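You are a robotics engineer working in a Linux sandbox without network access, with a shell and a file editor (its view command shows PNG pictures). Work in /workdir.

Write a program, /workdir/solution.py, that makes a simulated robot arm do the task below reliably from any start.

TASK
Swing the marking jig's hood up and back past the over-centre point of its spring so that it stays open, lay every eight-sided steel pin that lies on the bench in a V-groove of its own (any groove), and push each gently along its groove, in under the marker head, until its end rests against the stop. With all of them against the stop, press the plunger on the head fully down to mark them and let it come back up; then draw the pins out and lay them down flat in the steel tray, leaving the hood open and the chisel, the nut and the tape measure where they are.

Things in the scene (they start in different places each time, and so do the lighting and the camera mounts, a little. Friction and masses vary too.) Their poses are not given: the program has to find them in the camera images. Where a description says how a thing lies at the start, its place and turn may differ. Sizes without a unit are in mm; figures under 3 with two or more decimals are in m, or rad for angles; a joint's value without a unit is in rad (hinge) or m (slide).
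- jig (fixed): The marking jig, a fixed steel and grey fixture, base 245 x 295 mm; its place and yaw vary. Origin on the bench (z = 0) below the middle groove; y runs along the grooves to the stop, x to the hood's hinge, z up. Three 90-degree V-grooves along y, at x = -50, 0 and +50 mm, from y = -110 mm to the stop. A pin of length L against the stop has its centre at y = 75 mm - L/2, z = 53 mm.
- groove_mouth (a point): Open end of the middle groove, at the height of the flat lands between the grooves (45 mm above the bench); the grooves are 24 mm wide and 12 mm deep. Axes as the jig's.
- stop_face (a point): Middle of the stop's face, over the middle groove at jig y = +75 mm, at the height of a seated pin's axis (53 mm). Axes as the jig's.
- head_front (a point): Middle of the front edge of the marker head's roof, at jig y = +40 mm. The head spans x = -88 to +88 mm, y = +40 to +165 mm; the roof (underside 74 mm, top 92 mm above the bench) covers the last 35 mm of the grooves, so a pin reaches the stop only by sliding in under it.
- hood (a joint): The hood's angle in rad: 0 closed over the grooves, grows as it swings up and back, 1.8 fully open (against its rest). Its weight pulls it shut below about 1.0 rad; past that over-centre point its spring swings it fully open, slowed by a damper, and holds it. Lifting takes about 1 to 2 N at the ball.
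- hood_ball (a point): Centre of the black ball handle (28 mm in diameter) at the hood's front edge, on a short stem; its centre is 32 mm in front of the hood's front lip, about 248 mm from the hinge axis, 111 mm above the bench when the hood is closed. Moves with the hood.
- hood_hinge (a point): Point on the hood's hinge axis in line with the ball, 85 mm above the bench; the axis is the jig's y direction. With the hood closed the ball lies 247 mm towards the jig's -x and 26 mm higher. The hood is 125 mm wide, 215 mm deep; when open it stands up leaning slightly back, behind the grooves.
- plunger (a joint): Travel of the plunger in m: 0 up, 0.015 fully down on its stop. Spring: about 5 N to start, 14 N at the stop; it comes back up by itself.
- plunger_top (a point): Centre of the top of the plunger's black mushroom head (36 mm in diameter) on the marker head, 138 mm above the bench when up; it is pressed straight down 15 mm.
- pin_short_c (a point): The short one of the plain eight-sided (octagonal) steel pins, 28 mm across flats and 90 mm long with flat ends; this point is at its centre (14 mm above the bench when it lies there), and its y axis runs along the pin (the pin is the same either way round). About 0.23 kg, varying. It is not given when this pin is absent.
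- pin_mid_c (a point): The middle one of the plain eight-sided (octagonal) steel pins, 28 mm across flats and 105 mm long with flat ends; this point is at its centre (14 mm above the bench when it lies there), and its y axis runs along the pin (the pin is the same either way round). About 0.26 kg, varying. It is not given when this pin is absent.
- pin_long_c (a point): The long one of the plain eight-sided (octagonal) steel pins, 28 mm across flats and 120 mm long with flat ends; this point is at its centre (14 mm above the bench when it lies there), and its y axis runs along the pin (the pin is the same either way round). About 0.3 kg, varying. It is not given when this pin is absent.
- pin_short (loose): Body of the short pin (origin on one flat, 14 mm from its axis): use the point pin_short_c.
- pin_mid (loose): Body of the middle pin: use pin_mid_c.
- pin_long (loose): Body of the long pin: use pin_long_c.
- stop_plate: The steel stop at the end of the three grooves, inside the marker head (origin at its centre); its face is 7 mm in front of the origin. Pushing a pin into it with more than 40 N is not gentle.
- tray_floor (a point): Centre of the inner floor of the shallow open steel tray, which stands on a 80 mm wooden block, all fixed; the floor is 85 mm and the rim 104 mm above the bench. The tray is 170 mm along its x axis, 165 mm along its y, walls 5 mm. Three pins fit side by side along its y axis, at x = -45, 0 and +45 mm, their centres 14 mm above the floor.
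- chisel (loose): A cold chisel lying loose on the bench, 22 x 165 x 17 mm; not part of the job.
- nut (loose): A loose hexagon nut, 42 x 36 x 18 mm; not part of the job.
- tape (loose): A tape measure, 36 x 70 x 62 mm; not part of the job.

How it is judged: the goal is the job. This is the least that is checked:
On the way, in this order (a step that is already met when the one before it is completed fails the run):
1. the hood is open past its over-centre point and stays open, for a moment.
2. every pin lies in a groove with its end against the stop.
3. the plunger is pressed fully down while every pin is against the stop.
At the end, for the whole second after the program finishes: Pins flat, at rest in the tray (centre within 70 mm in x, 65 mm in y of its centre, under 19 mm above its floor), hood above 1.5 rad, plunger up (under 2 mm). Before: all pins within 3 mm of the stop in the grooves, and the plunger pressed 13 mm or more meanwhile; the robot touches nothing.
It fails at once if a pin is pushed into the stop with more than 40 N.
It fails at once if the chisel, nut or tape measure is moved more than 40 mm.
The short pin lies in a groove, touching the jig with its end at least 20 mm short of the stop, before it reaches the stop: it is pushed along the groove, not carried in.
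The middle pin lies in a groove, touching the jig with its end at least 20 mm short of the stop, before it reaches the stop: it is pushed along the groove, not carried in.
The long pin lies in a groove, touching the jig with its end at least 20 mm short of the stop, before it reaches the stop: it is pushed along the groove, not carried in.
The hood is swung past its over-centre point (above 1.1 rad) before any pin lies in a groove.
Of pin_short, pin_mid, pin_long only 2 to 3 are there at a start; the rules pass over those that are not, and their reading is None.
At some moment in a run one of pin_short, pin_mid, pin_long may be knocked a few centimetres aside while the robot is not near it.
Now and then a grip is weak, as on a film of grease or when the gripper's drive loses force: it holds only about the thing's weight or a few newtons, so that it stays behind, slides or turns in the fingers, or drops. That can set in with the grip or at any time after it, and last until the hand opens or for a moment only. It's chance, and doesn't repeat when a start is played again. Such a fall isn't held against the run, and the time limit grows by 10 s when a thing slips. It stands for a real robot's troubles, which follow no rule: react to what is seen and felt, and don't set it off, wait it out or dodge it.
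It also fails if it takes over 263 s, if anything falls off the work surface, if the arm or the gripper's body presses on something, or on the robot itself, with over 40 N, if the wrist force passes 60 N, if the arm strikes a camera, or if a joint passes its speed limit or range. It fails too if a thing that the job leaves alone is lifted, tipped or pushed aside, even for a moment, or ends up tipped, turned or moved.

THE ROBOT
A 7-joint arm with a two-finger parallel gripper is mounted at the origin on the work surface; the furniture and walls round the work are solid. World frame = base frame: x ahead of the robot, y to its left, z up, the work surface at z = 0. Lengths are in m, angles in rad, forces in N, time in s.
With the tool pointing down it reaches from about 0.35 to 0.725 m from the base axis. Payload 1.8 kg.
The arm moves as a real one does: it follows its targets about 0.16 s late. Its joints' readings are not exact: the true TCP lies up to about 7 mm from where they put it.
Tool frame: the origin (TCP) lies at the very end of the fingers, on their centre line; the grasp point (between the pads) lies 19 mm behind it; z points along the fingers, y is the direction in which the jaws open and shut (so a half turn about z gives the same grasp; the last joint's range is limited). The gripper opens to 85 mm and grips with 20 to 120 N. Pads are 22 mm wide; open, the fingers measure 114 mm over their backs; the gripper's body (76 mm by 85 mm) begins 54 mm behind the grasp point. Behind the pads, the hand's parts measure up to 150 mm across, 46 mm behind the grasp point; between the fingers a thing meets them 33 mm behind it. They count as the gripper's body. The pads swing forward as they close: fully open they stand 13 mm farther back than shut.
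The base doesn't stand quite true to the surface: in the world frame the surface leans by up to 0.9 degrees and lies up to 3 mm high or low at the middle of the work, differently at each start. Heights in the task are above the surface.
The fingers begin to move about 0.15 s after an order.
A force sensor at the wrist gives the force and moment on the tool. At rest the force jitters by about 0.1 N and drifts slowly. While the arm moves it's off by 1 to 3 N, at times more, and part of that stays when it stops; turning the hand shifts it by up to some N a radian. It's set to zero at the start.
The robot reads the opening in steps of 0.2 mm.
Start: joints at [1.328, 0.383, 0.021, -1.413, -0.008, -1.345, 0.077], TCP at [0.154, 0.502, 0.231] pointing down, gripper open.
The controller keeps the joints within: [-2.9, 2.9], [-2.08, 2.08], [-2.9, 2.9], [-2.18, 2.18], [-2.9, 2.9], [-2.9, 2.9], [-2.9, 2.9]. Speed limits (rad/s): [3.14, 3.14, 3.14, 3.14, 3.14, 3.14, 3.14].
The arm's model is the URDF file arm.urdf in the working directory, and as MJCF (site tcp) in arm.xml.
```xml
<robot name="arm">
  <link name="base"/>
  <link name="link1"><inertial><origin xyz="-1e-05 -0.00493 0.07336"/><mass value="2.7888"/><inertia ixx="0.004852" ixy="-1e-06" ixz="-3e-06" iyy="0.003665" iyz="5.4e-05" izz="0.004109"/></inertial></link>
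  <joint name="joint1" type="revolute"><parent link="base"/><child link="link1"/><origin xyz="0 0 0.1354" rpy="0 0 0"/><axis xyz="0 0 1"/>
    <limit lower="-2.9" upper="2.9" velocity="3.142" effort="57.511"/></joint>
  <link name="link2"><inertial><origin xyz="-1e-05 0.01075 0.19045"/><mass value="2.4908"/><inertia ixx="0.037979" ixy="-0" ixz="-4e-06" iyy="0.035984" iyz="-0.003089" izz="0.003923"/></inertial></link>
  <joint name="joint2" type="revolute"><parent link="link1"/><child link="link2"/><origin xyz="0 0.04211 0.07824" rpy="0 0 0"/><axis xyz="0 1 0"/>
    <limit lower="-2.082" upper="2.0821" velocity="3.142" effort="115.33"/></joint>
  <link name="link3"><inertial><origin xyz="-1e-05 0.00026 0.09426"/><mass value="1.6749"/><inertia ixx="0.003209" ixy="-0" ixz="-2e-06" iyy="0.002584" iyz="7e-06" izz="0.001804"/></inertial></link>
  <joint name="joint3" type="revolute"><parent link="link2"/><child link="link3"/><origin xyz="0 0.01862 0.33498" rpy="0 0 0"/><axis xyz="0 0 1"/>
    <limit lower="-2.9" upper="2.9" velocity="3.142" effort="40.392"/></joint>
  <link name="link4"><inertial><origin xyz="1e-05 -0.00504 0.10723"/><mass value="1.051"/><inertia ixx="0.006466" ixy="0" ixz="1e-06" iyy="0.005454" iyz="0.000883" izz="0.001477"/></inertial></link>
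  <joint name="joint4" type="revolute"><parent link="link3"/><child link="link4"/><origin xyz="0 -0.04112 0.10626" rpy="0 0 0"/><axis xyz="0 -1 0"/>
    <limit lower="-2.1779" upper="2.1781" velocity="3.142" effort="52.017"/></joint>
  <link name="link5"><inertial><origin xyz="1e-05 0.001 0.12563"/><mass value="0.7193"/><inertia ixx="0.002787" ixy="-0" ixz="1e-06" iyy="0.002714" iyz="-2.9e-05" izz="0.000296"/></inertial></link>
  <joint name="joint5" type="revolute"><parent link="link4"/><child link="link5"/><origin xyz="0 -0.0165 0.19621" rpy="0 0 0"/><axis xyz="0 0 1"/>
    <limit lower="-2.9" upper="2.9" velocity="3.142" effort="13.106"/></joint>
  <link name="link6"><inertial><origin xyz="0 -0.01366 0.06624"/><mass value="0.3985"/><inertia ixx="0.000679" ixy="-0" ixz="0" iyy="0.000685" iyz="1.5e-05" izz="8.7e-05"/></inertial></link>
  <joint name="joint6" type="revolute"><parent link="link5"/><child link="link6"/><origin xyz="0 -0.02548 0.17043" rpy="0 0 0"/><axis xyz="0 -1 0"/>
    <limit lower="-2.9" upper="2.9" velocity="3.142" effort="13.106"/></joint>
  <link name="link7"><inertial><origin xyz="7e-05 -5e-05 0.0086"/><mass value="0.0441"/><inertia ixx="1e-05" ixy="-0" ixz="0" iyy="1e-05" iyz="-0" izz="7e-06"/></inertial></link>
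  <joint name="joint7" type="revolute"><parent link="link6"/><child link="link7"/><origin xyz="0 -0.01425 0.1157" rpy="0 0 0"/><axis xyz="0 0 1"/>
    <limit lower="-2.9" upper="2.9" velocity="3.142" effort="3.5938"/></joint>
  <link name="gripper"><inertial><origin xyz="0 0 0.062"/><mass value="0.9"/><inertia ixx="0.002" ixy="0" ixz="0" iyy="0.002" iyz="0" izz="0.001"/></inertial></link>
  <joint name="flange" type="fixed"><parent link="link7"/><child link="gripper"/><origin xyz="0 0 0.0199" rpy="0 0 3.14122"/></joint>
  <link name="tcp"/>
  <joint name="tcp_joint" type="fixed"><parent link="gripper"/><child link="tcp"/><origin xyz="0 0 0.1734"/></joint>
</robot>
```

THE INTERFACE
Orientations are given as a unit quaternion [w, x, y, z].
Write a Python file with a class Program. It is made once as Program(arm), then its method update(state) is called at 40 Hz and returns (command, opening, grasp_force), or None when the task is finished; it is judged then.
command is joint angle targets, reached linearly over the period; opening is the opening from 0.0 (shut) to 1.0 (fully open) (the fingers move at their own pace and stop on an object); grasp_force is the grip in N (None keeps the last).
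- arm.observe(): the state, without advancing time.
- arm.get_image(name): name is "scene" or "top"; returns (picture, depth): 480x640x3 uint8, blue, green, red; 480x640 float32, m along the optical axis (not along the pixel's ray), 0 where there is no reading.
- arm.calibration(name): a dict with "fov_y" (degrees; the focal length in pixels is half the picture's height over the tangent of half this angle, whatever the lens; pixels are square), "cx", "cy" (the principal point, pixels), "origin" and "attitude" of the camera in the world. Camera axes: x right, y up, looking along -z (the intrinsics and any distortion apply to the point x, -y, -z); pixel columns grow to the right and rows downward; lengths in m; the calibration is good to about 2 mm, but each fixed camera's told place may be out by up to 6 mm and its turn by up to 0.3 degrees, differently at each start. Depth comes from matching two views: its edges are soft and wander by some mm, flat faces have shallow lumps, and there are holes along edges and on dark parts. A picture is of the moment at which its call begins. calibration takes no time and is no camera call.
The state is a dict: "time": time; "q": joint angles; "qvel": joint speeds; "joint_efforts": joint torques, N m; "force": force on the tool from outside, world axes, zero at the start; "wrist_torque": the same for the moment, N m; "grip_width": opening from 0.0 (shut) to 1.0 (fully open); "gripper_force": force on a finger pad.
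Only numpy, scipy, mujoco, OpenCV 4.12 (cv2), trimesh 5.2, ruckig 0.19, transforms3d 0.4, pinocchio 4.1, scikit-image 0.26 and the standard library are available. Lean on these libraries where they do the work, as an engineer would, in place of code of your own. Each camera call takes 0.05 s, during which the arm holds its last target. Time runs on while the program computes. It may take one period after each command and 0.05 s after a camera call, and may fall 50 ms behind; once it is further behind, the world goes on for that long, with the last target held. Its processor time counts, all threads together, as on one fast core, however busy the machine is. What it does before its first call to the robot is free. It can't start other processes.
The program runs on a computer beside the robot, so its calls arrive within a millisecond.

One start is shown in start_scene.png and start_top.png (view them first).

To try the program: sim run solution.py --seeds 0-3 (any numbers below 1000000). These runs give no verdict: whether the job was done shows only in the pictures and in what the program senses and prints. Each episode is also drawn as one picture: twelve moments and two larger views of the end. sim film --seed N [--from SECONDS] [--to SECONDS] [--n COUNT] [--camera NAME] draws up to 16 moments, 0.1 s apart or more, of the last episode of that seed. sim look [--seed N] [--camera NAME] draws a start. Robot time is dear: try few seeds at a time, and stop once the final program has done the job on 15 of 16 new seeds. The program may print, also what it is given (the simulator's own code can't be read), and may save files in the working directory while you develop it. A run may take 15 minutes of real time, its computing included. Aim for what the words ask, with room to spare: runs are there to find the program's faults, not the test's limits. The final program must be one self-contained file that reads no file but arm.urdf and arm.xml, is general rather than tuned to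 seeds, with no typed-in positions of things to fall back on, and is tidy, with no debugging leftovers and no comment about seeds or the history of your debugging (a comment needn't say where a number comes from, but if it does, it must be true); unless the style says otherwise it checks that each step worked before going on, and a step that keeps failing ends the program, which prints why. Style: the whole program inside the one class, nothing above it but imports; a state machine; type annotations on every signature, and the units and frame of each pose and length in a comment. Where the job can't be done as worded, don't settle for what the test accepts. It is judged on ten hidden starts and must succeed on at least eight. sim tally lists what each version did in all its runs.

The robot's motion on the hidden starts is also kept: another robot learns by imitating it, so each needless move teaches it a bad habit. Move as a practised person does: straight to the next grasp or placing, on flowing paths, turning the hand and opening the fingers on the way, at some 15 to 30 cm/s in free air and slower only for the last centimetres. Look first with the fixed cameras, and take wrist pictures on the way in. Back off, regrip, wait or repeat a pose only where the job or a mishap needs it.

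View /workdir/start_scene.png

View /workdir/start_top.png

```bash
cd /workdir; ls -la; cat arm.xml; sim --help; nproc; python -V
```

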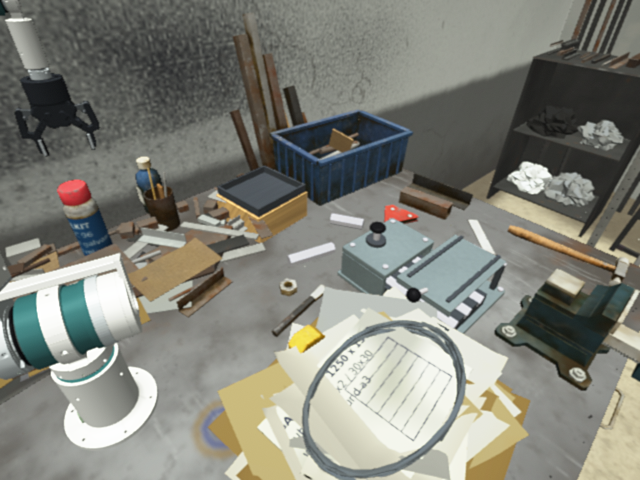

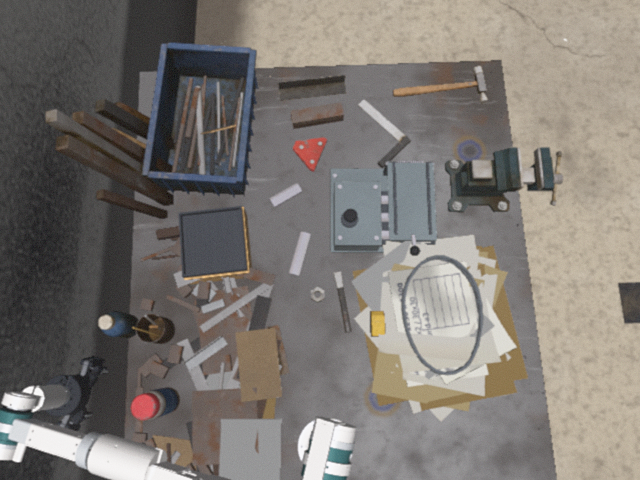

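```text
total 956
drwxr-xr-x  3 agent agent   4096 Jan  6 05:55 .
drwxr-xr-x 23 root  root    4096 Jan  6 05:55 ..
-rw-r--r--  1 agent agent   3451 Jan  1  1970 arm.urdf
-rw-r--r--  1 agent agent   2390 Jan  1  1970 arm.xml
drwxr-xr-x  2 agent agent   4096 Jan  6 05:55 pics
-rw-r--r--  1 agent agent 434997 Jan  1  1970 start_scene.png
-rw-r--r--  1 agent agent 516737 Jan  1  1970 start_top.png
<mujoco model="arm">
  <compiler angle="radian" eulerseq="XYZ"/>
  <worldbody>
    <body name="link1" pos="0 0 0.1354" euler="0 0 0">
      <joint name="joint1" axis="0 0 1" range="-2.9 2.9" armature="0.254"/>
      <inertial pos="-1e-05 -0.00493 0.07336" mass="2.7888" fullinertia="0.004852 0.003665 0.004109 -1e-06 -3e-06 5.4e-05"/>
      <body name="link2" pos="0 0.04211 0.07824" euler="0 0 0">
        <joint name="joint2" axis="0 1 0" range="-2.082 2.0821" armature="0.477"/>
        <inertial pos="-1e-05 0.01075 0.19045" mass="2.4908" fullinertia="0.037979 0.035984 0.003923 -0 -4e-06 -0.003089"/>
        <body name="link3" pos="0 0.01862 0.33498" euler="0 0 0">
          <joint name="joint3" axis="0 0 1" range="-2.9 2.9" armature="0.111"/>
          <inertial pos="-1e-05 0.00026 0.09426" mass="1.6749" fullinertia="0.003209 0.002584 0.001804 -0 -2e-06 7e-06"/>
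          <body name="link4" pos="0 -0.04112 0.10626" euler="0 0 0">
            <joint name="joint4" axis="0 -1 0" range="-2.1779 2.1781" armature="0.12"/>
            <inertial pos="1e-05 -0.00504 0.10723" mass="1.051" fullinertia="0.006466 0.005454 0.001477 0 1e-06 0.000883"/>
            <body name="link5" pos="0 -0.0165 0.19621" euler="0 0 0">
              <joint name="joint5" axis="0 0 1" range="-2.9 2.9" armature="0.0252"/>
              <inertial pos="1e-05 0.001 0.12563" mass="0.7193" fullinertia="0.002787 0.002714 0.000296 -0 1e-06 -2.9e-05"/>
              <body name="link6" pos="0 -0.02548 0.17043" euler="0 0 0">
                <joint name="joint6" axis="0 -1 0" range="-2.9 2.9" armature="0.0246"/>
                <inertial pos="0 -0.01366 0.06624" mass="0.3985" fullinertia="0.000679 0.000685 8.7e-05 -0 0 1.5e-05"/>
                <body name="link7" pos="0 -0.01425 0.1157" euler="0 0 0">
                  <joint name="joint7" axis="0 0 1" range="-2.9 2.9" armature="0.00252"/>
                  <inertial pos="7e-05 -5e-05 0.0086" mass="0.0441" fullinertia="1e-05 1e-05 7e-06 -0 0 -0"/>
                  <body name="gripper" pos="0 0 0.0199" euler="0 0 3.14122">
                    <inertial pos="0 0 0.062" mass="0.9" diaginertia="0.002 0.002 0.001"/>
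                    <site name="tcp" pos="0 0 0.1734"/>
                  </body>
                </body>
              </body>
            </body>
          </body>
        </body>
      </body>
    </body>
  </worldbody>
</mujoco>usage: sim [-h] {run,look,film,tally} ...

positional arguments:
  {run,look,film,tally}

options:
  -h, --help            show this help message and exit
4
Python 3.13.15
```

```bash
cd /workdir; for c in run look film tally; do sim $c --help; done; for s in 0 1 2 3 4 5; do sim look --seed $s --camera top; done; ls pics
```

```text
usage: sim run [-h] [--seeds SEEDS] [--film] program

positional arguments:
  program

options:
  -h, --help     show this help message and exit
  --seeds SEEDS
  --film
usage: sim look [-h] [--seed SEED] [--camera CAMERA]

options:
  -h, --help       show this help message and exit
  --seed SEED
  --camera CAMERA
usage: sim film [-h] [--seed SEED] [--from START] [--to STOP] [--n N]
                [--camera CAMERA]

options:
  -h, --help       show this help message and exit
  --seed SEED
  --from START
  --to STOP
  --n N
  --camera CAMERA
usage: sim tally [-h] [program]

positional arguments:
  program

options:
  -h, --help  show this help message and exit
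picture: /workdir/pics/look_1.png
picture: /workdir/pics/look_2.png
picture: /workdir/pics/look_3.png
picture: /workdir/pics/look_4.png
picture: /workdir/pics/look_5.png
picture: /workdir/pics/look_6.png
look_1.png
look_2.png
look_3.png
look_4.png
look_5.png
look_6.png
```

```bash
cd /workdir; mkdir -p data; cat > grab.py <<'E'
import numpy as np, pickle, time
class Program:
    def __init__(s, arm):
        s.arm=arm; s.n=0
    def update(s, st):
        d={'st':st}
        for c in ('scene','top'):
            d[c]=[s.arm.get_image(c) for _ in range(4)]
            d[c+'_cal']=s.arm.calibration(c)
        print(st, d['scene_cal'], d['top_cal'])
        pickle.dump(d,open('/workdir/data/g_%d.pkl'%time.time_ns(),'wb'))
        return None
E
time sim run grab.py --seeds 0-7; ls -la data pics
python -c "
import cv2,numpy as np
im=[cv2.imread(f'pics/look_{i}.png') for i in range(1,7)]
print(im[0].shape)
cv2.imwrite('m.png',np.vstack([np.hstack(im[:3]),np.hstack(im[3:])]))"
```

View /workdir/m.png

```text
seed 0: ran (1.7 s)
  peaks (forces smoothed over 0.04 s; joint_speed as a share of its limit): {'wrist_N': 0.04, 'joint_speed': 0.0}
  printed:
    {'time': 0.0, 'q': array([ 1.32806270e+00,  3.83318203e-01,  2.58190877e-02, -1.41366921e+00,
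           -1.32398595e-03, -1.34216793e+00,  7.21627092e-02]), 'qvel': array([-0.00205729, -0.0013038 , -0.00157763,  0.0005219 ,  0.00778309,
            0.00415925,  0.00019354]), 'joint_efforts': array([ -0.35942161, -22.57187879,  -0.90613085,  10.62413283,
            -0.42990582,  -0.17663383,   0.04927765]), 'force': array([0., 0., 0.]), 'wrist_torque': array([-0.00364884, -0.00236021, -0.00548844]), 'gripper_force': 0.0, 'grip_width': 0.9989461358313818} {'fov_y': 64.93142429053069, 'cx': 319.87608231498683, 'cy': 235.3335963338429, 'origin': array([ 0.0239166 , -0.49126913,  0.59410741]), 'attitude': array([ 0.82095743,  0.42735554, -0.15863867, -0.34384577])} {'fov_y': 49.50359602716033, 'cx': 316.2426181737148, 'cy': 238.38117507284588, 'origin': array([0.24580883, 0.02458533, 1.395488  ]), 'attitude': array([-0.7015519 , -0.07451579,  0.06971036,  0.70527497])}
seed 1: ran (1.7 s)
  peaks (forces smoothed over 0.04 s; joint_speed as a share of its limit): {'wrist_N': 0.4, 'joint_speed': 0.02}
  printed:
    {'time': 0.0, 'q': array([ 1.33141577e+00,  3.83403912e-01,  2.59726435e-02, -1.41736850e+00,
           -6.40058697e-04, -1.34464554e+00,  8.03406187e-02]), 'qvel': array([ 0.0001555 ,  0.0021067 ,  0.00327787,  0.00125255, -0.05870126,
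            0.00563581,  0.00058653]), 'joint_efforts': array([ -0.60847949, -22.34734694,  -0.99964407,   7.43652555,
            -0.3476945 ,  -0.09900727,   0.04844339]), 'force': array([0., 0., 0.]), 'wrist_torque': array([ 0.00541605, -0.01239167,  0.0036662 ]), 'gripper_force': 0.0, 'grip_width': 0.9989461358313818} {'fov_y': 64.93142429053069, 'cx': 319.87608231498683, 'cy': 235.3335963338429, 'origin': array([ 0.04740074, -0.46741349,  0.6041645 ]), 'attitude': array([ 0.82527237,  0.42047753, -0.16552182, -0.33871329])} {'fov_y': 49.50359602716033, 'cx': 316.2426181737148, 'cy': 238.38117507284588, 'origin': array([0.26248216, 0.02668633, 1.39110469]), 'attitude': array([-0.6980369 , -0.05712044,  0.06135536,  0.711138  ])}
seed 2: ran (1.7 s)
  peaks (forces smoothed over 0.04 s; joint_speed as a share of its limit): {'wrist_N': 0.07, 'joint_speed': 0.0}
  printed:
    {'time': 0.0, 'q': array([ 1.33074153e+00,  3.83333862e-01,  2.57842930e-02, -1.41368660e+00,
           -1.21515573e-03, -1.34231525e+00,  7.17230958e-02]), 'qvel': array([ 0.00128257,  0.00044095,  0.00134601, -0.00101108,  0.00486452,
           -0.00020605,  0.00040183]), 'joint_efforts': array([-2.41710706e-01, -2.26357820e+01, -9.28353505e-01,  1.06138985e+01,
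           -4.33491172e-01, -1.02288931e-01, -8.52319349e-03]), 'force': array([0., 0., 0.]), 'wrist_torque': array([ 0.00136401,  0.00711614, -0.00387572]), 'gripper_force': 0.0, 'grip_width': 0.9989461358313818} {'fov_y': 64.93142429053069, 'cx': 319.87608231498683, 'cy': 235.3335963338429, 'origin': array([ 0.01751097, -0.4928402 ,  0.59697008]), 'attitude': array([ 0.82588543,  0.42181006, -0.16882599, -0.33389716])} {'fov_y': 49.50359602716033, 'cx': 316.2426181737148, 'cy': 238.38117507284588, 'origin': array([0.22775639, 0.00328004, 1.41563815]), 'attitude': array([-0.69256158, -0.07695583,  0.06561905,  0.71423413])}
seed 3: ran (1.7 s)
  peaks (forces smoothed over 0.04 s; joint_speed as a share of its limit): {'wrist_N': 0.48, 'joint_speed': 0.02}
  printed:
    {'time': 0.0, 'q': array([ 1.32566724,  0.38338304,  0.02570118, -1.4171799 , -0.00236194,
           -1.34228055,  0.0753471 ]), 'qvel': array([ 0.00121014, -0.00055581,  0.0002063 , -0.00174145,  0.04252334,
           -0.00319462,  0.00029929]), 'joint_efforts': array([  0.34021694, -22.68442693,  -0.56763342,   7.20716027,
            -0.42194705,  -0.07405076,   0.05958943]), 'force': array([0., 0., 0.]), 'wrist_torque': array([-0.00360461, -0.00501107, -0.00766279]), 'gripper_force': 0.0, 'grip_width': 0.9989461358313818} {'fov_y': 64.93142429053069, 'cx': 319.87608231498683, 'cy': 235.3335963338429, 'origin': array([ 0.01968781, -0.4775154 ,  0.5967738 ]), 'attitude': array([ 0.8314462 ,  0.42613838, -0.17694964, -0.30950303])} {'fov_y': 49.50359602716033, 'cx': 316.2426181737148, 'cy': 238.38117507284588, 'origin': array([0.22576678, 0.01151014, 1.40560864]), 'attitude': array([-0.69885522, -0.07423105,  0.06834046,  0.70811067])}
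seed 4: ran (1.7 s)
  peaks (forces smoothed over 0.04 s; joint_speed as a share of its limit): {'wrist_N': 0.34, 'joint_speed': 0.01}
  printed:
    {'time': 0.0, 'q': array([ 1.33116068e+00,  3.83427257e-01,  2.59647639e-02, -1.41728760e+00,
           -7.71238655e-04, -1.34220779e+00,  7.77073333e-02]), 'qvel': array([-1.83305929e-03,  4.85475437e-04, -1.46841700e-03,  9.96280470e-05,
            1.27129771e-02,  1.18502110e-03, -1.41637126e-04]), 'joint_efforts': array([-5.12621654e-01, -2.25924910e+01, -1.02001541e+00,  7.38611981e+00,
           -4.15332624e-01, -3.89301339e-02, -2.14634877e-02]), 'force': array([0., 0., 0.]), 'wrist_torque': array([ 0.014233  , -0.01022273,  0.01528461]), 'gripper_force': 0.0, 'grip_width': 0.9989461358313818} {'fov_y': 64.93142429053069, 'cx': 319.87608231498683, 'cy': 235.3335963338429, 'origin': array([ 0.04012501, -0.46180022,  0.62795228]), 'attitude': array([ 0.83321031,  0.40226775, -0.16454693, -0.34185602])} {'fov_y': 49.50359602716033, 'cx': 316.2426181737148, 'cy': 238.38117507284588, 'origin': array([0.25932724, 0.02841286, 1.38983853]), 'attitude': array([-0.67735484, -0.06898187,  0.07146073,  0.72892063])}
seed 5: ran (1.7 s)
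  peaks (forces smoothed over 0.04 s; joint_speed as a share of its limit): {'wrist_N': 0.15, 'joint_speed': 0.0}
  printed:
    {'time': 0.0, 'q': array([ 1.32656746,  0.38907237,  0.02582504, -1.41379326, -0.00162021,
           -1.34206832,  0.07218539]), 'qvel': array([-0.00215726, -0.00148593,  0.00013379, -0.00047517, -0.00086698,
           -0.0029721 , -0.00110378]), 'joint_efforts': array([ -0.2161797 , -17.90375162,  -0.93666198,  10.61415195,
            -0.39224468,  -0.11142113,   0.07108317]), 'force': array([0., 0., 0.]), 'wrist_torque': array([-0.00120285,  0.00321965,  0.00516114]), 'gripper_force': 0.0, 'grip_width': 0.9989461358313818} {'fov_y': 64.93142429053069, 'cx': 319.87608231498683, 'cy': 235.3335963338429, 'origin': array([ 0.028936  , -0.46592013,  0.59109263]), 'attitude': array([ 0.8118081 ,  0.43702342, -0.17346354, -0.34624924])} {'fov_y': 49.50359602716033, 'cx': 316.2426181737148, 'cy': 238.38117507284588, 'origin': array([0.22089186, 0.00606145, 1.41526368]), 'attitude': array([-0.68919251, -0.07943277,  0.07071269,  0.71673135])}
seed 6: ran (1.7 s)
  peaks (forces smoothed over 0.04 s; joint_speed as a share of its limit): {'wrist_N': 0.44, 'joint_speed': 0.01}
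  printed:
    {'time': 0.0, 'q': array([ 1.33134019e+00,  3.83441232e-01,  2.59974715e-02, -1.41393418e+00,
           -2.90566152e-04, -1.34222045e+00,  7.99780061e-02]), 'qvel': array([-0.00228757,  0.00118663, -0.00310014, -0.00212334,  0.01694611,
           -0.00711903,  0.00016408]), 'joint_efforts': array([-4.67954548e-01, -2.26528729e+01, -1.01800758e+00,  1.09801766e+01,
           -4.56233587e-01, -8.61108646e-02,  1.11343263e-02]), 'force': array([0., 0., 0.]), 'wrist_torque': array([0.00626172, 0.00227871, 0.00290423]), 'gripper_force': 0.0, 'grip_width': 0.9989461358313818} {'fov_y': 64.93142429053069, 'cx': 319.87608231498683, 'cy': 235.3335963338429, 'origin': array([ 0.04804524, -0.45940213,  0.6276268 ]), 'attitude': array([ 0.82448641,  0.41845993, -0.15971753, -0.34583775])} {'fov_y': 49.50359602716033, 'cx': 316.2426181737148, 'cy': 238.38117507284588, 'origin': array([0.24352385, 0.00268611, 1.41852077]), 'attitude': array([ 0.7125302 ,  0.06721521, -0.06342272, -0.69552886])}
seed 7: ran (1.7 s)
  peaks (forces smoothed over 0.04 s; joint_speed as a share of its limit): {'wrist_N': 0.54, 'joint_speed': 0.02}
  printed:
    {'time': 0.0, 'q': array([ 1.32591019,  0.38907356,  0.02564889, -1.41727032,  0.00237247,
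           -1.34261284,  0.07639146]), 'qvel': array([-0.00768057,  0.00943034,  0.00227999, -0.00989747,  0.00976862,
            0.00264211, -0.00081754]), 'joint_efforts': array([  0.0268125 , -17.82798595,  -0.88966047,   7.3106669 ,
            -0.35114506,  -0.0537044 ,   0.0531994 ]), 'force': array([0., 0., 0.]), 'wrist_torque': array([-0.00764352,  0.00511875,  0.01386701]), 'gripper_force': 0.0, 'grip_width': 0.9989461358313818} {'fov_y': 64.93142429053069, 'cx': 319.87608231498683, 'cy': 235.3335963338429, 'origin': array([ 0.00641686, -0.48686406,  0.58567688]), 'attitude': array([ 0.80657733,  0.43987813, -0.18089479, -0.35102326])} {'fov_y': 49.50359602716033, 'cx': 316.2426181737148, 'cy': 238.38117507284588, 'origin': array([0.23621928, 0.01891919, 1.38344037]), 'attitude': array([-0.69916397, -0.06282463,  0.07388416,  0.70835298])}
8 run
data:
total 134440
drwxr-xr-x 2 agent agent     4096 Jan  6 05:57 .
drwxr-xr-x 4 agent agent     4096 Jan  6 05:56 ..
-rw-r--r-- 1 agent agent 17205034 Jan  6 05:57 g_1799215029253126121.pkl
-rw-r--r-- 1 agent agent 17205034 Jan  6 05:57 g_1799215029511006030.pkl
-rw-r--r-- 1 agent agent 17205034 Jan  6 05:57 g_1799215029785357249.pkl
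-rw-r--r-- 1 agent agent 17205034 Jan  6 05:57 g_1799215031141958665.pkl
-rw-r--r-- 1 agent agent 17205034 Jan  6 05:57 g_1799215041162719642.pkl
-rw-r--r-- 1 agent agent 17205034 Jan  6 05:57 g_1799215041346376786.pkl
-rw-r--r-- 1 agent agent 17205034 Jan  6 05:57 g_1799215043817852819.pkl
-rw-r--r-- 1 agent agent 17205034 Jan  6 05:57 g_1799215044697038137.pkl

pics:
total 3076
drwxr-xr-x 2 agent agent   4096 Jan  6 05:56 .
drwxr-xr-x 4 agent agent   4096 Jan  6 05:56 ..
-rw-r--r-- 1 agent agent 519257 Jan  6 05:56 look_1.png
-rw-r--r-- 1 agent agent 520176 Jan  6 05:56 look_2.png
-rw-r--r-- 1 agent agent 525248 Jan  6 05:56 look_3.png
-rw-r--r-- 1 agent agent 521366 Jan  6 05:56 look_4.png
-rw-r--r-- 1 agent agent 523491 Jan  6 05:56 look_5.png
-rw-r--r-- 1 agent agent 522854 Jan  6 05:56 look_6.png
(480, 640, 3)

real	0m28.228s
user	0m0.036s
sys	0m0.016s
```

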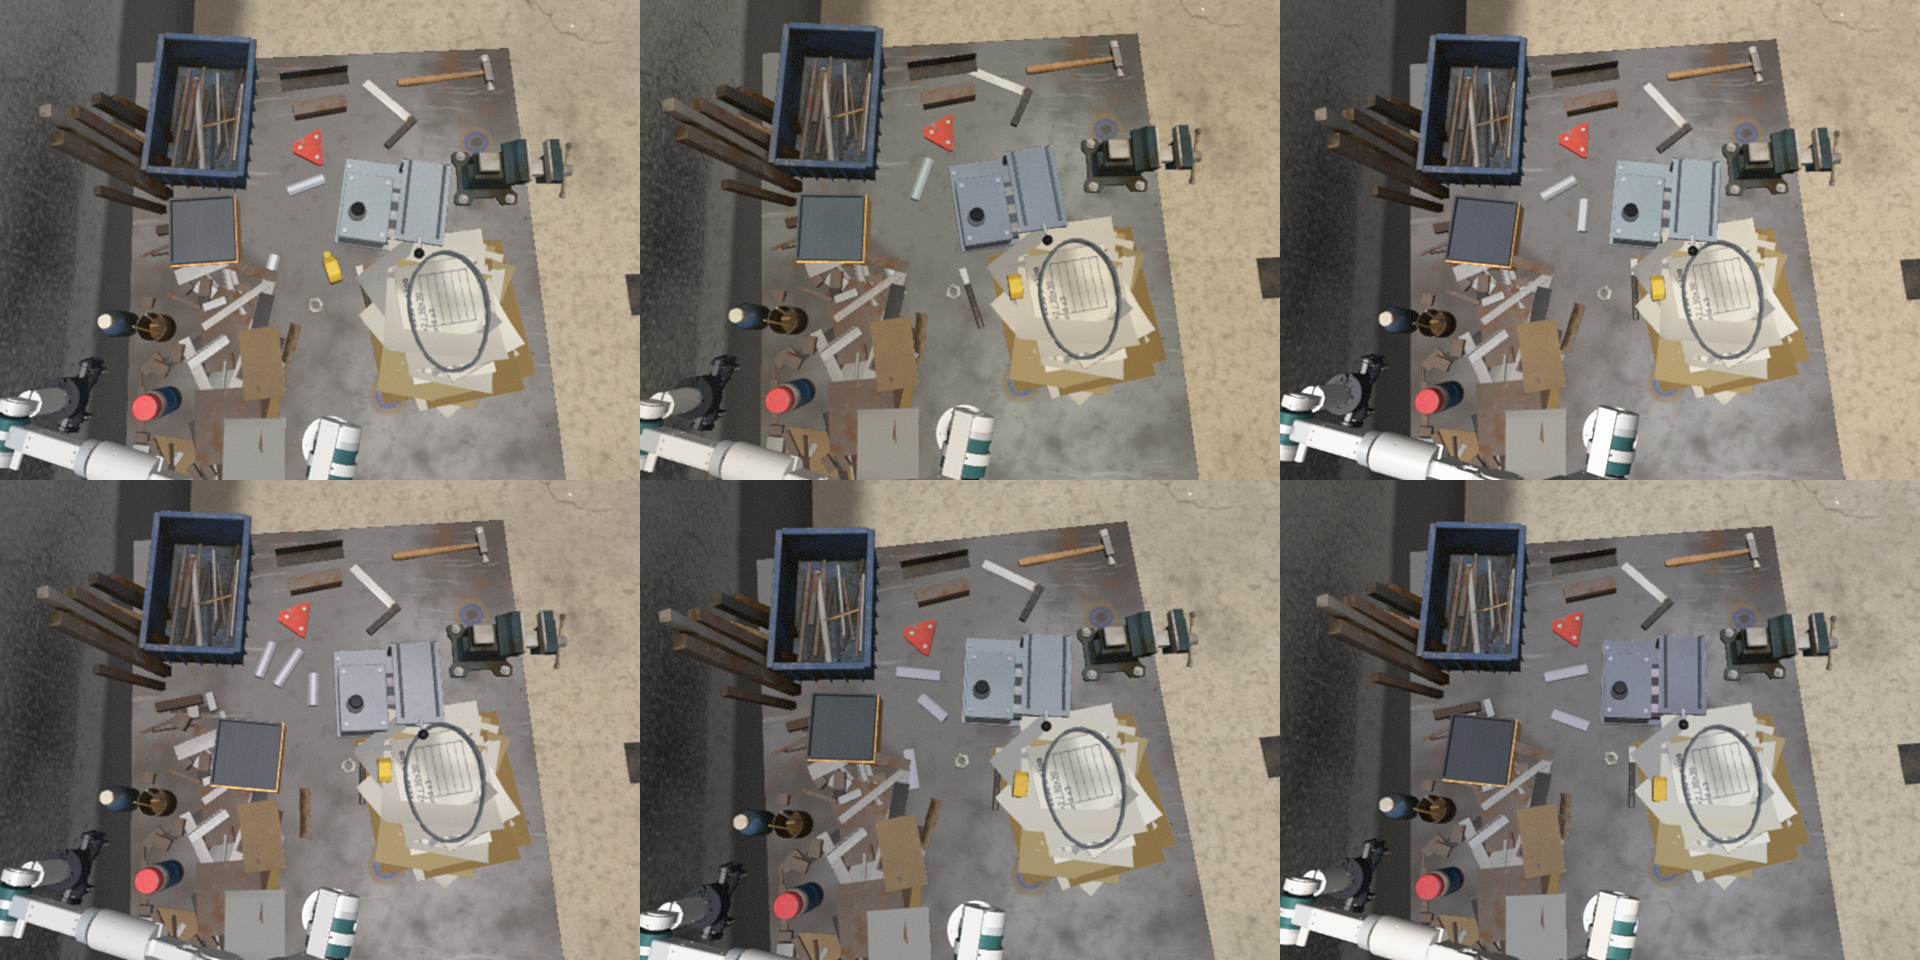

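```bash
cd /workdir; cat > util.py <<'E'
import numpy as np, pickle, glob, cv2
from scipy.spatial.transform import Rotation as Rot
def camR(cal): 
    w,x,y,z=cal['attitude']; return Rot.from_quat([x,y,z,w]).as_matrix()
def cloud(depth,cal):
    f=240/np.tan(np.radians(cal['fov_y'])/2)
    v,u=np.mgrid[:480,:640]
    p=np.stack([(u-cal['cx'])/f*depth,-(v-cal['cy'])/f*depth,-depth],-1)
    return p@camR(cal).T+cal['origin']
def proj(P,cal):
    f=240/np.tan(np.radians(cal['fov_y'])/2)
    p=(P-cal['origin'])@camR(cal)
    return np.stack([cal['cx']+f*p[...,0]/-p[...,2],cal['cy']-f*p[...,1]/-p[...,2]],-1)
def avg(frames):
    D=np.array([f[1] for f in frames]); n=(D>0).sum(0)
    return np.mean([f[0] for f in frames],0).astype(np.uint8), np.where(n>0,D.sum(0)/np.maximum(n,1),0)
E
python - <<'E'
import pickle,glob,os,numpy as np
ox=[0.0239166,0.04740074,0.01751097,0.01968781,0.04012501,0.028936,0.04804524,0.00641686]
for f in glob.glob('data/g_*.pkl'):
    d=pickle.load(open(f,'rb')); s=np.argmin(abs(np.array(ox)-d['scene_cal']['origin'][0])); os.rename(f,f'data/s{s}.pkl')
from util import *
for s in (0,1):
    d=pickle.load(open(f'data/s{s}.pkl','rb'))
    rows=[]
    for c,(x0,y0) in (('top',(160,120)),('scene',(200,140))):
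        im,D=avg(d[c]); P=cloud(D,d[c+'_cal'])
        h=cv2.applyColorMap(np.clip((P[...,2]+.01)/.13*255,0,255).astype(np.uint8),cv2.COLORMAP_TURBO); h[D==0]=0
        rows.append(np.hstack([cv2.resize(a[y0:y0+230,x0:x0+320],None,fx=3,fy=3,interpolation=cv2.INTER_CUBIC) for a in (im,h)]))
        a,b=d[c][0][1],d[c][1][1]; m=(a>0)&(b>0); print(np.median(abs(a-b)[m]),np.mean(a==0),np.mean((a==0)&(b==0)))
    cv2.imwrite(f'm{s}.png',np.vstack(rows))
E
```

View /workdir/m0.png

View /workdir/m1.png

```text
0.003513813 0.03637369791666667 0.021005859375
0.0018419474 0.03638671875 0.02045247395833333
0.0035237074 0.036012369791666665 0.020787760416666665
0.0018664598 0.03833658854166667 0.021181640625
```

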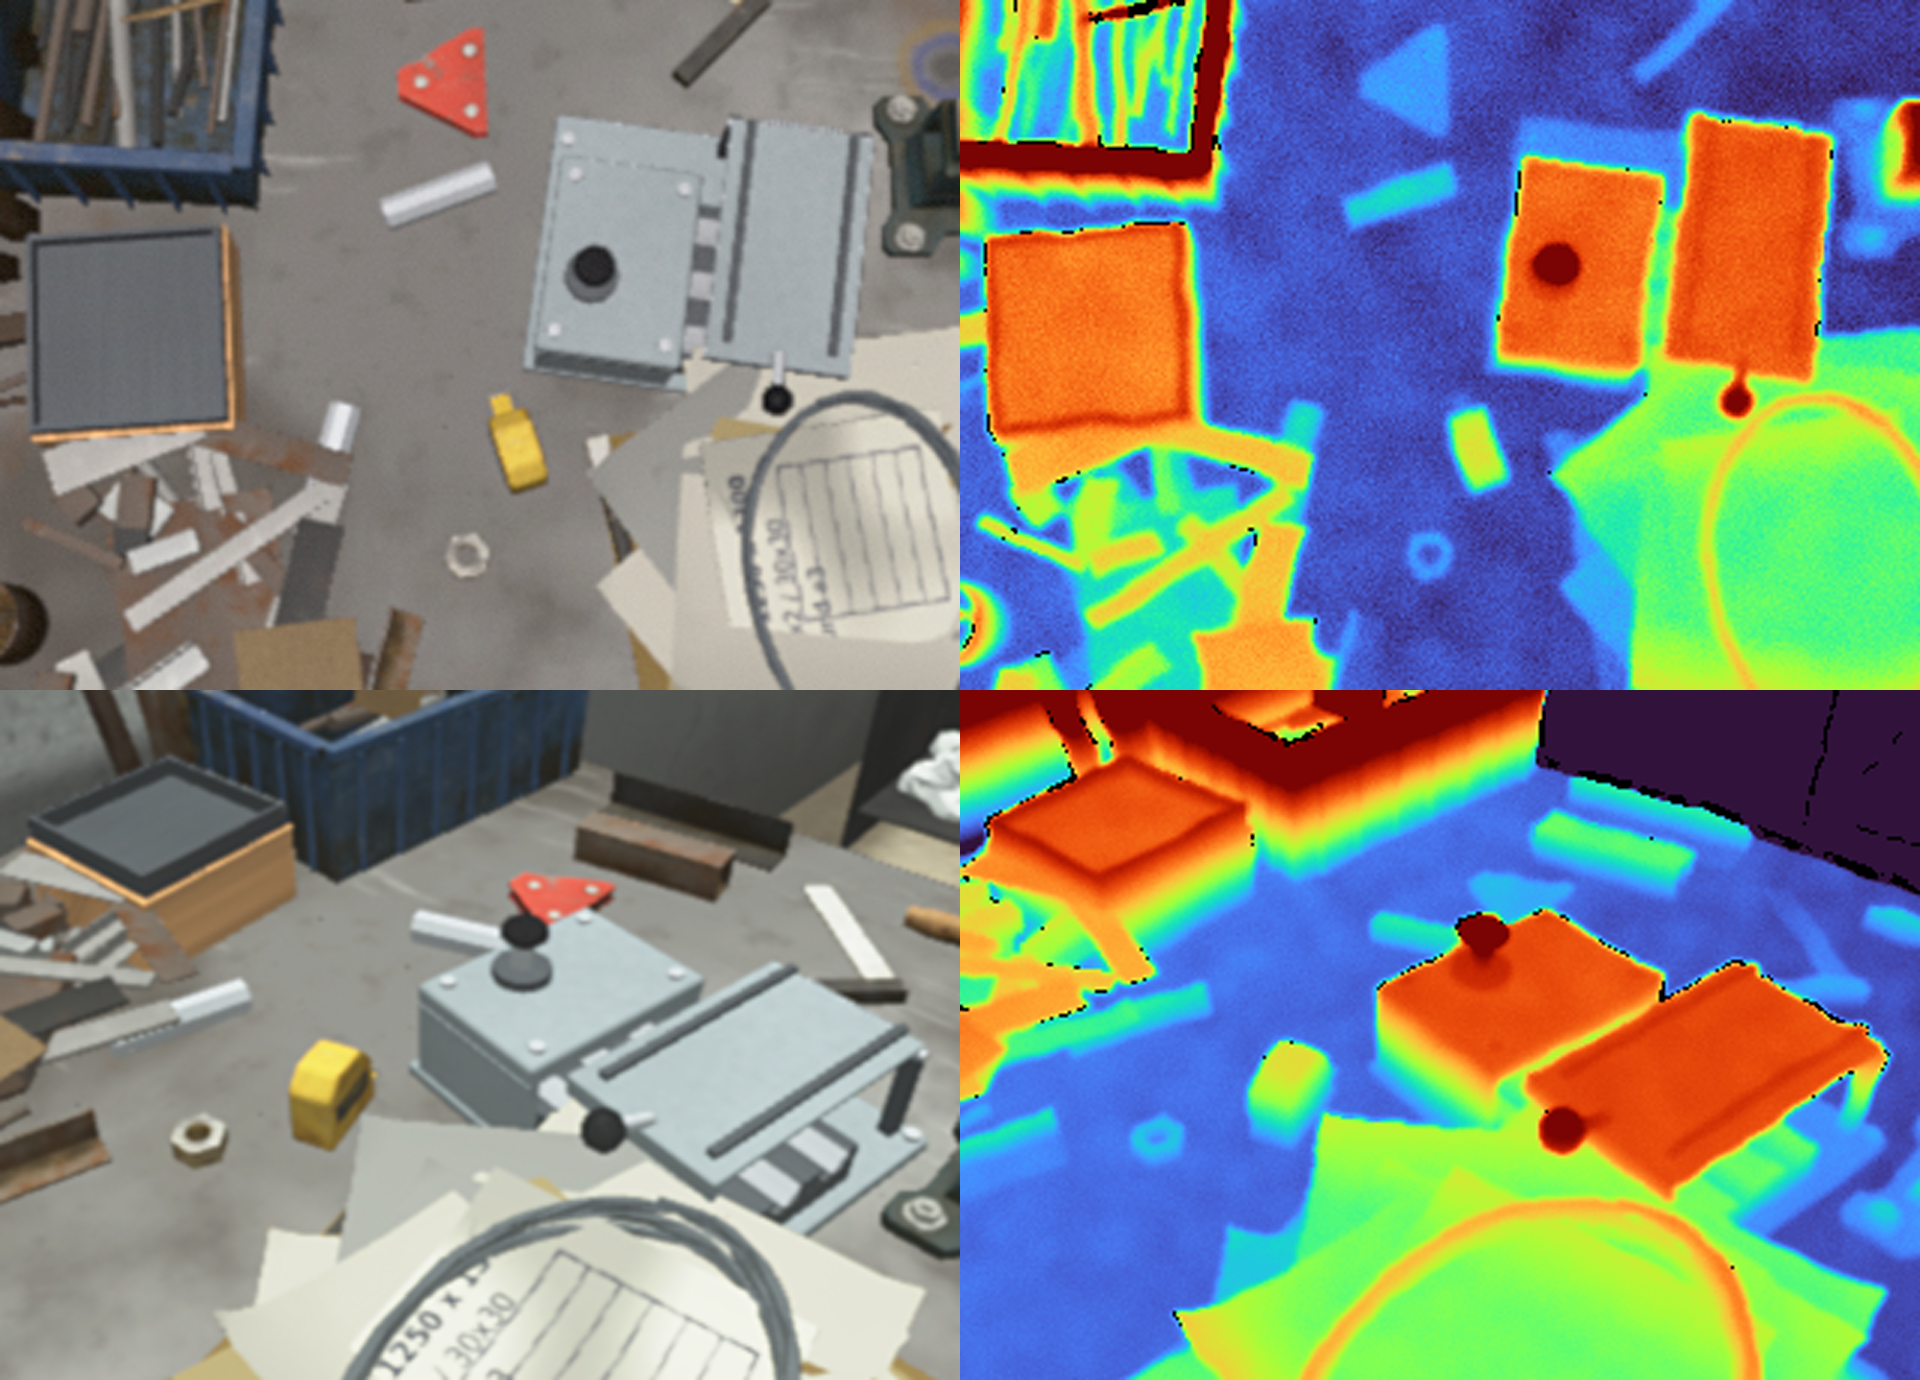

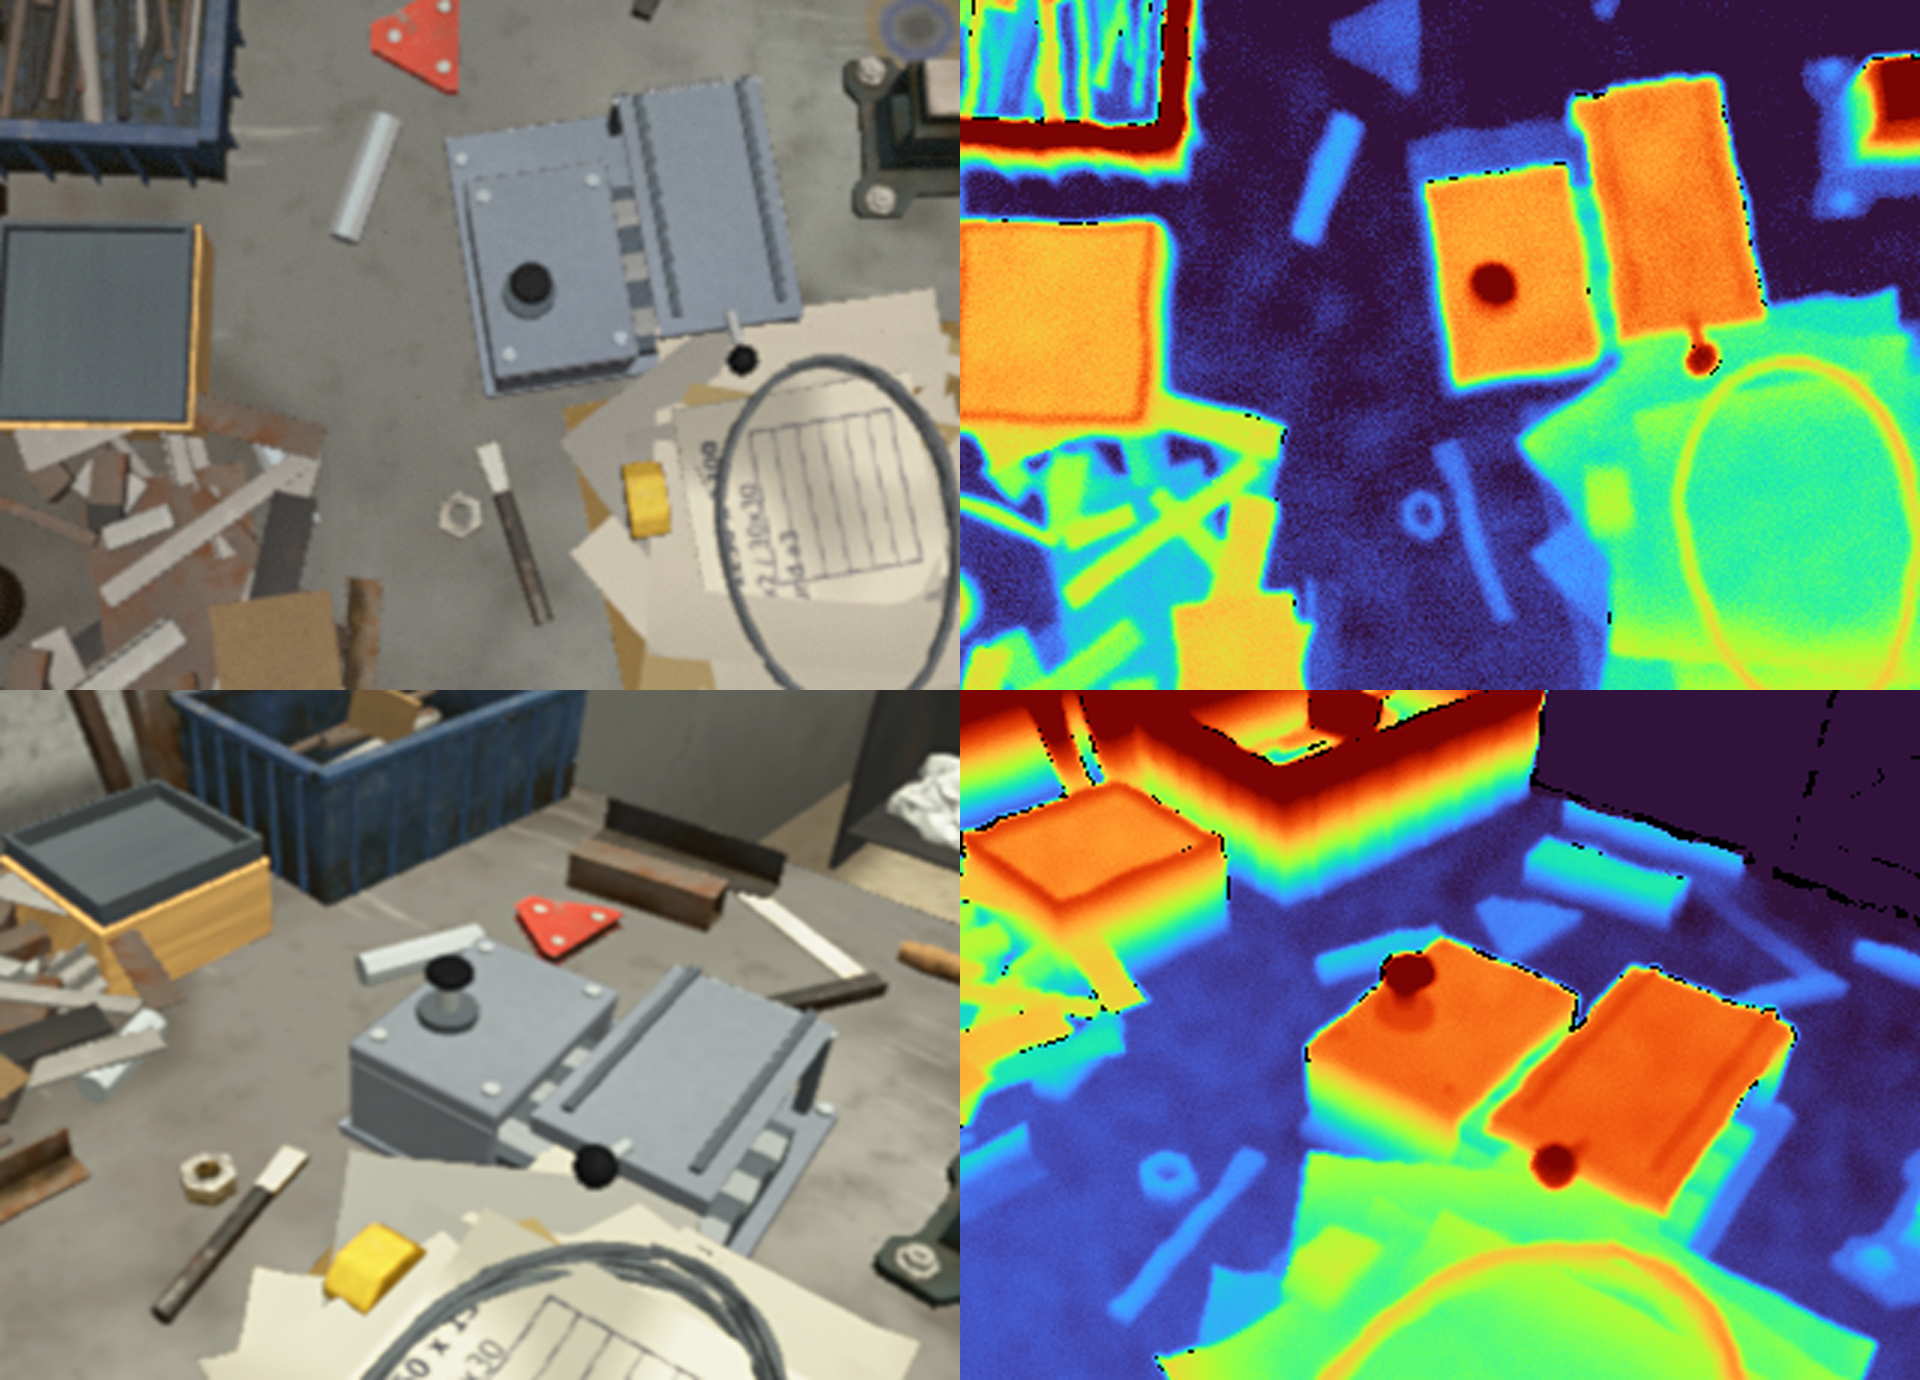

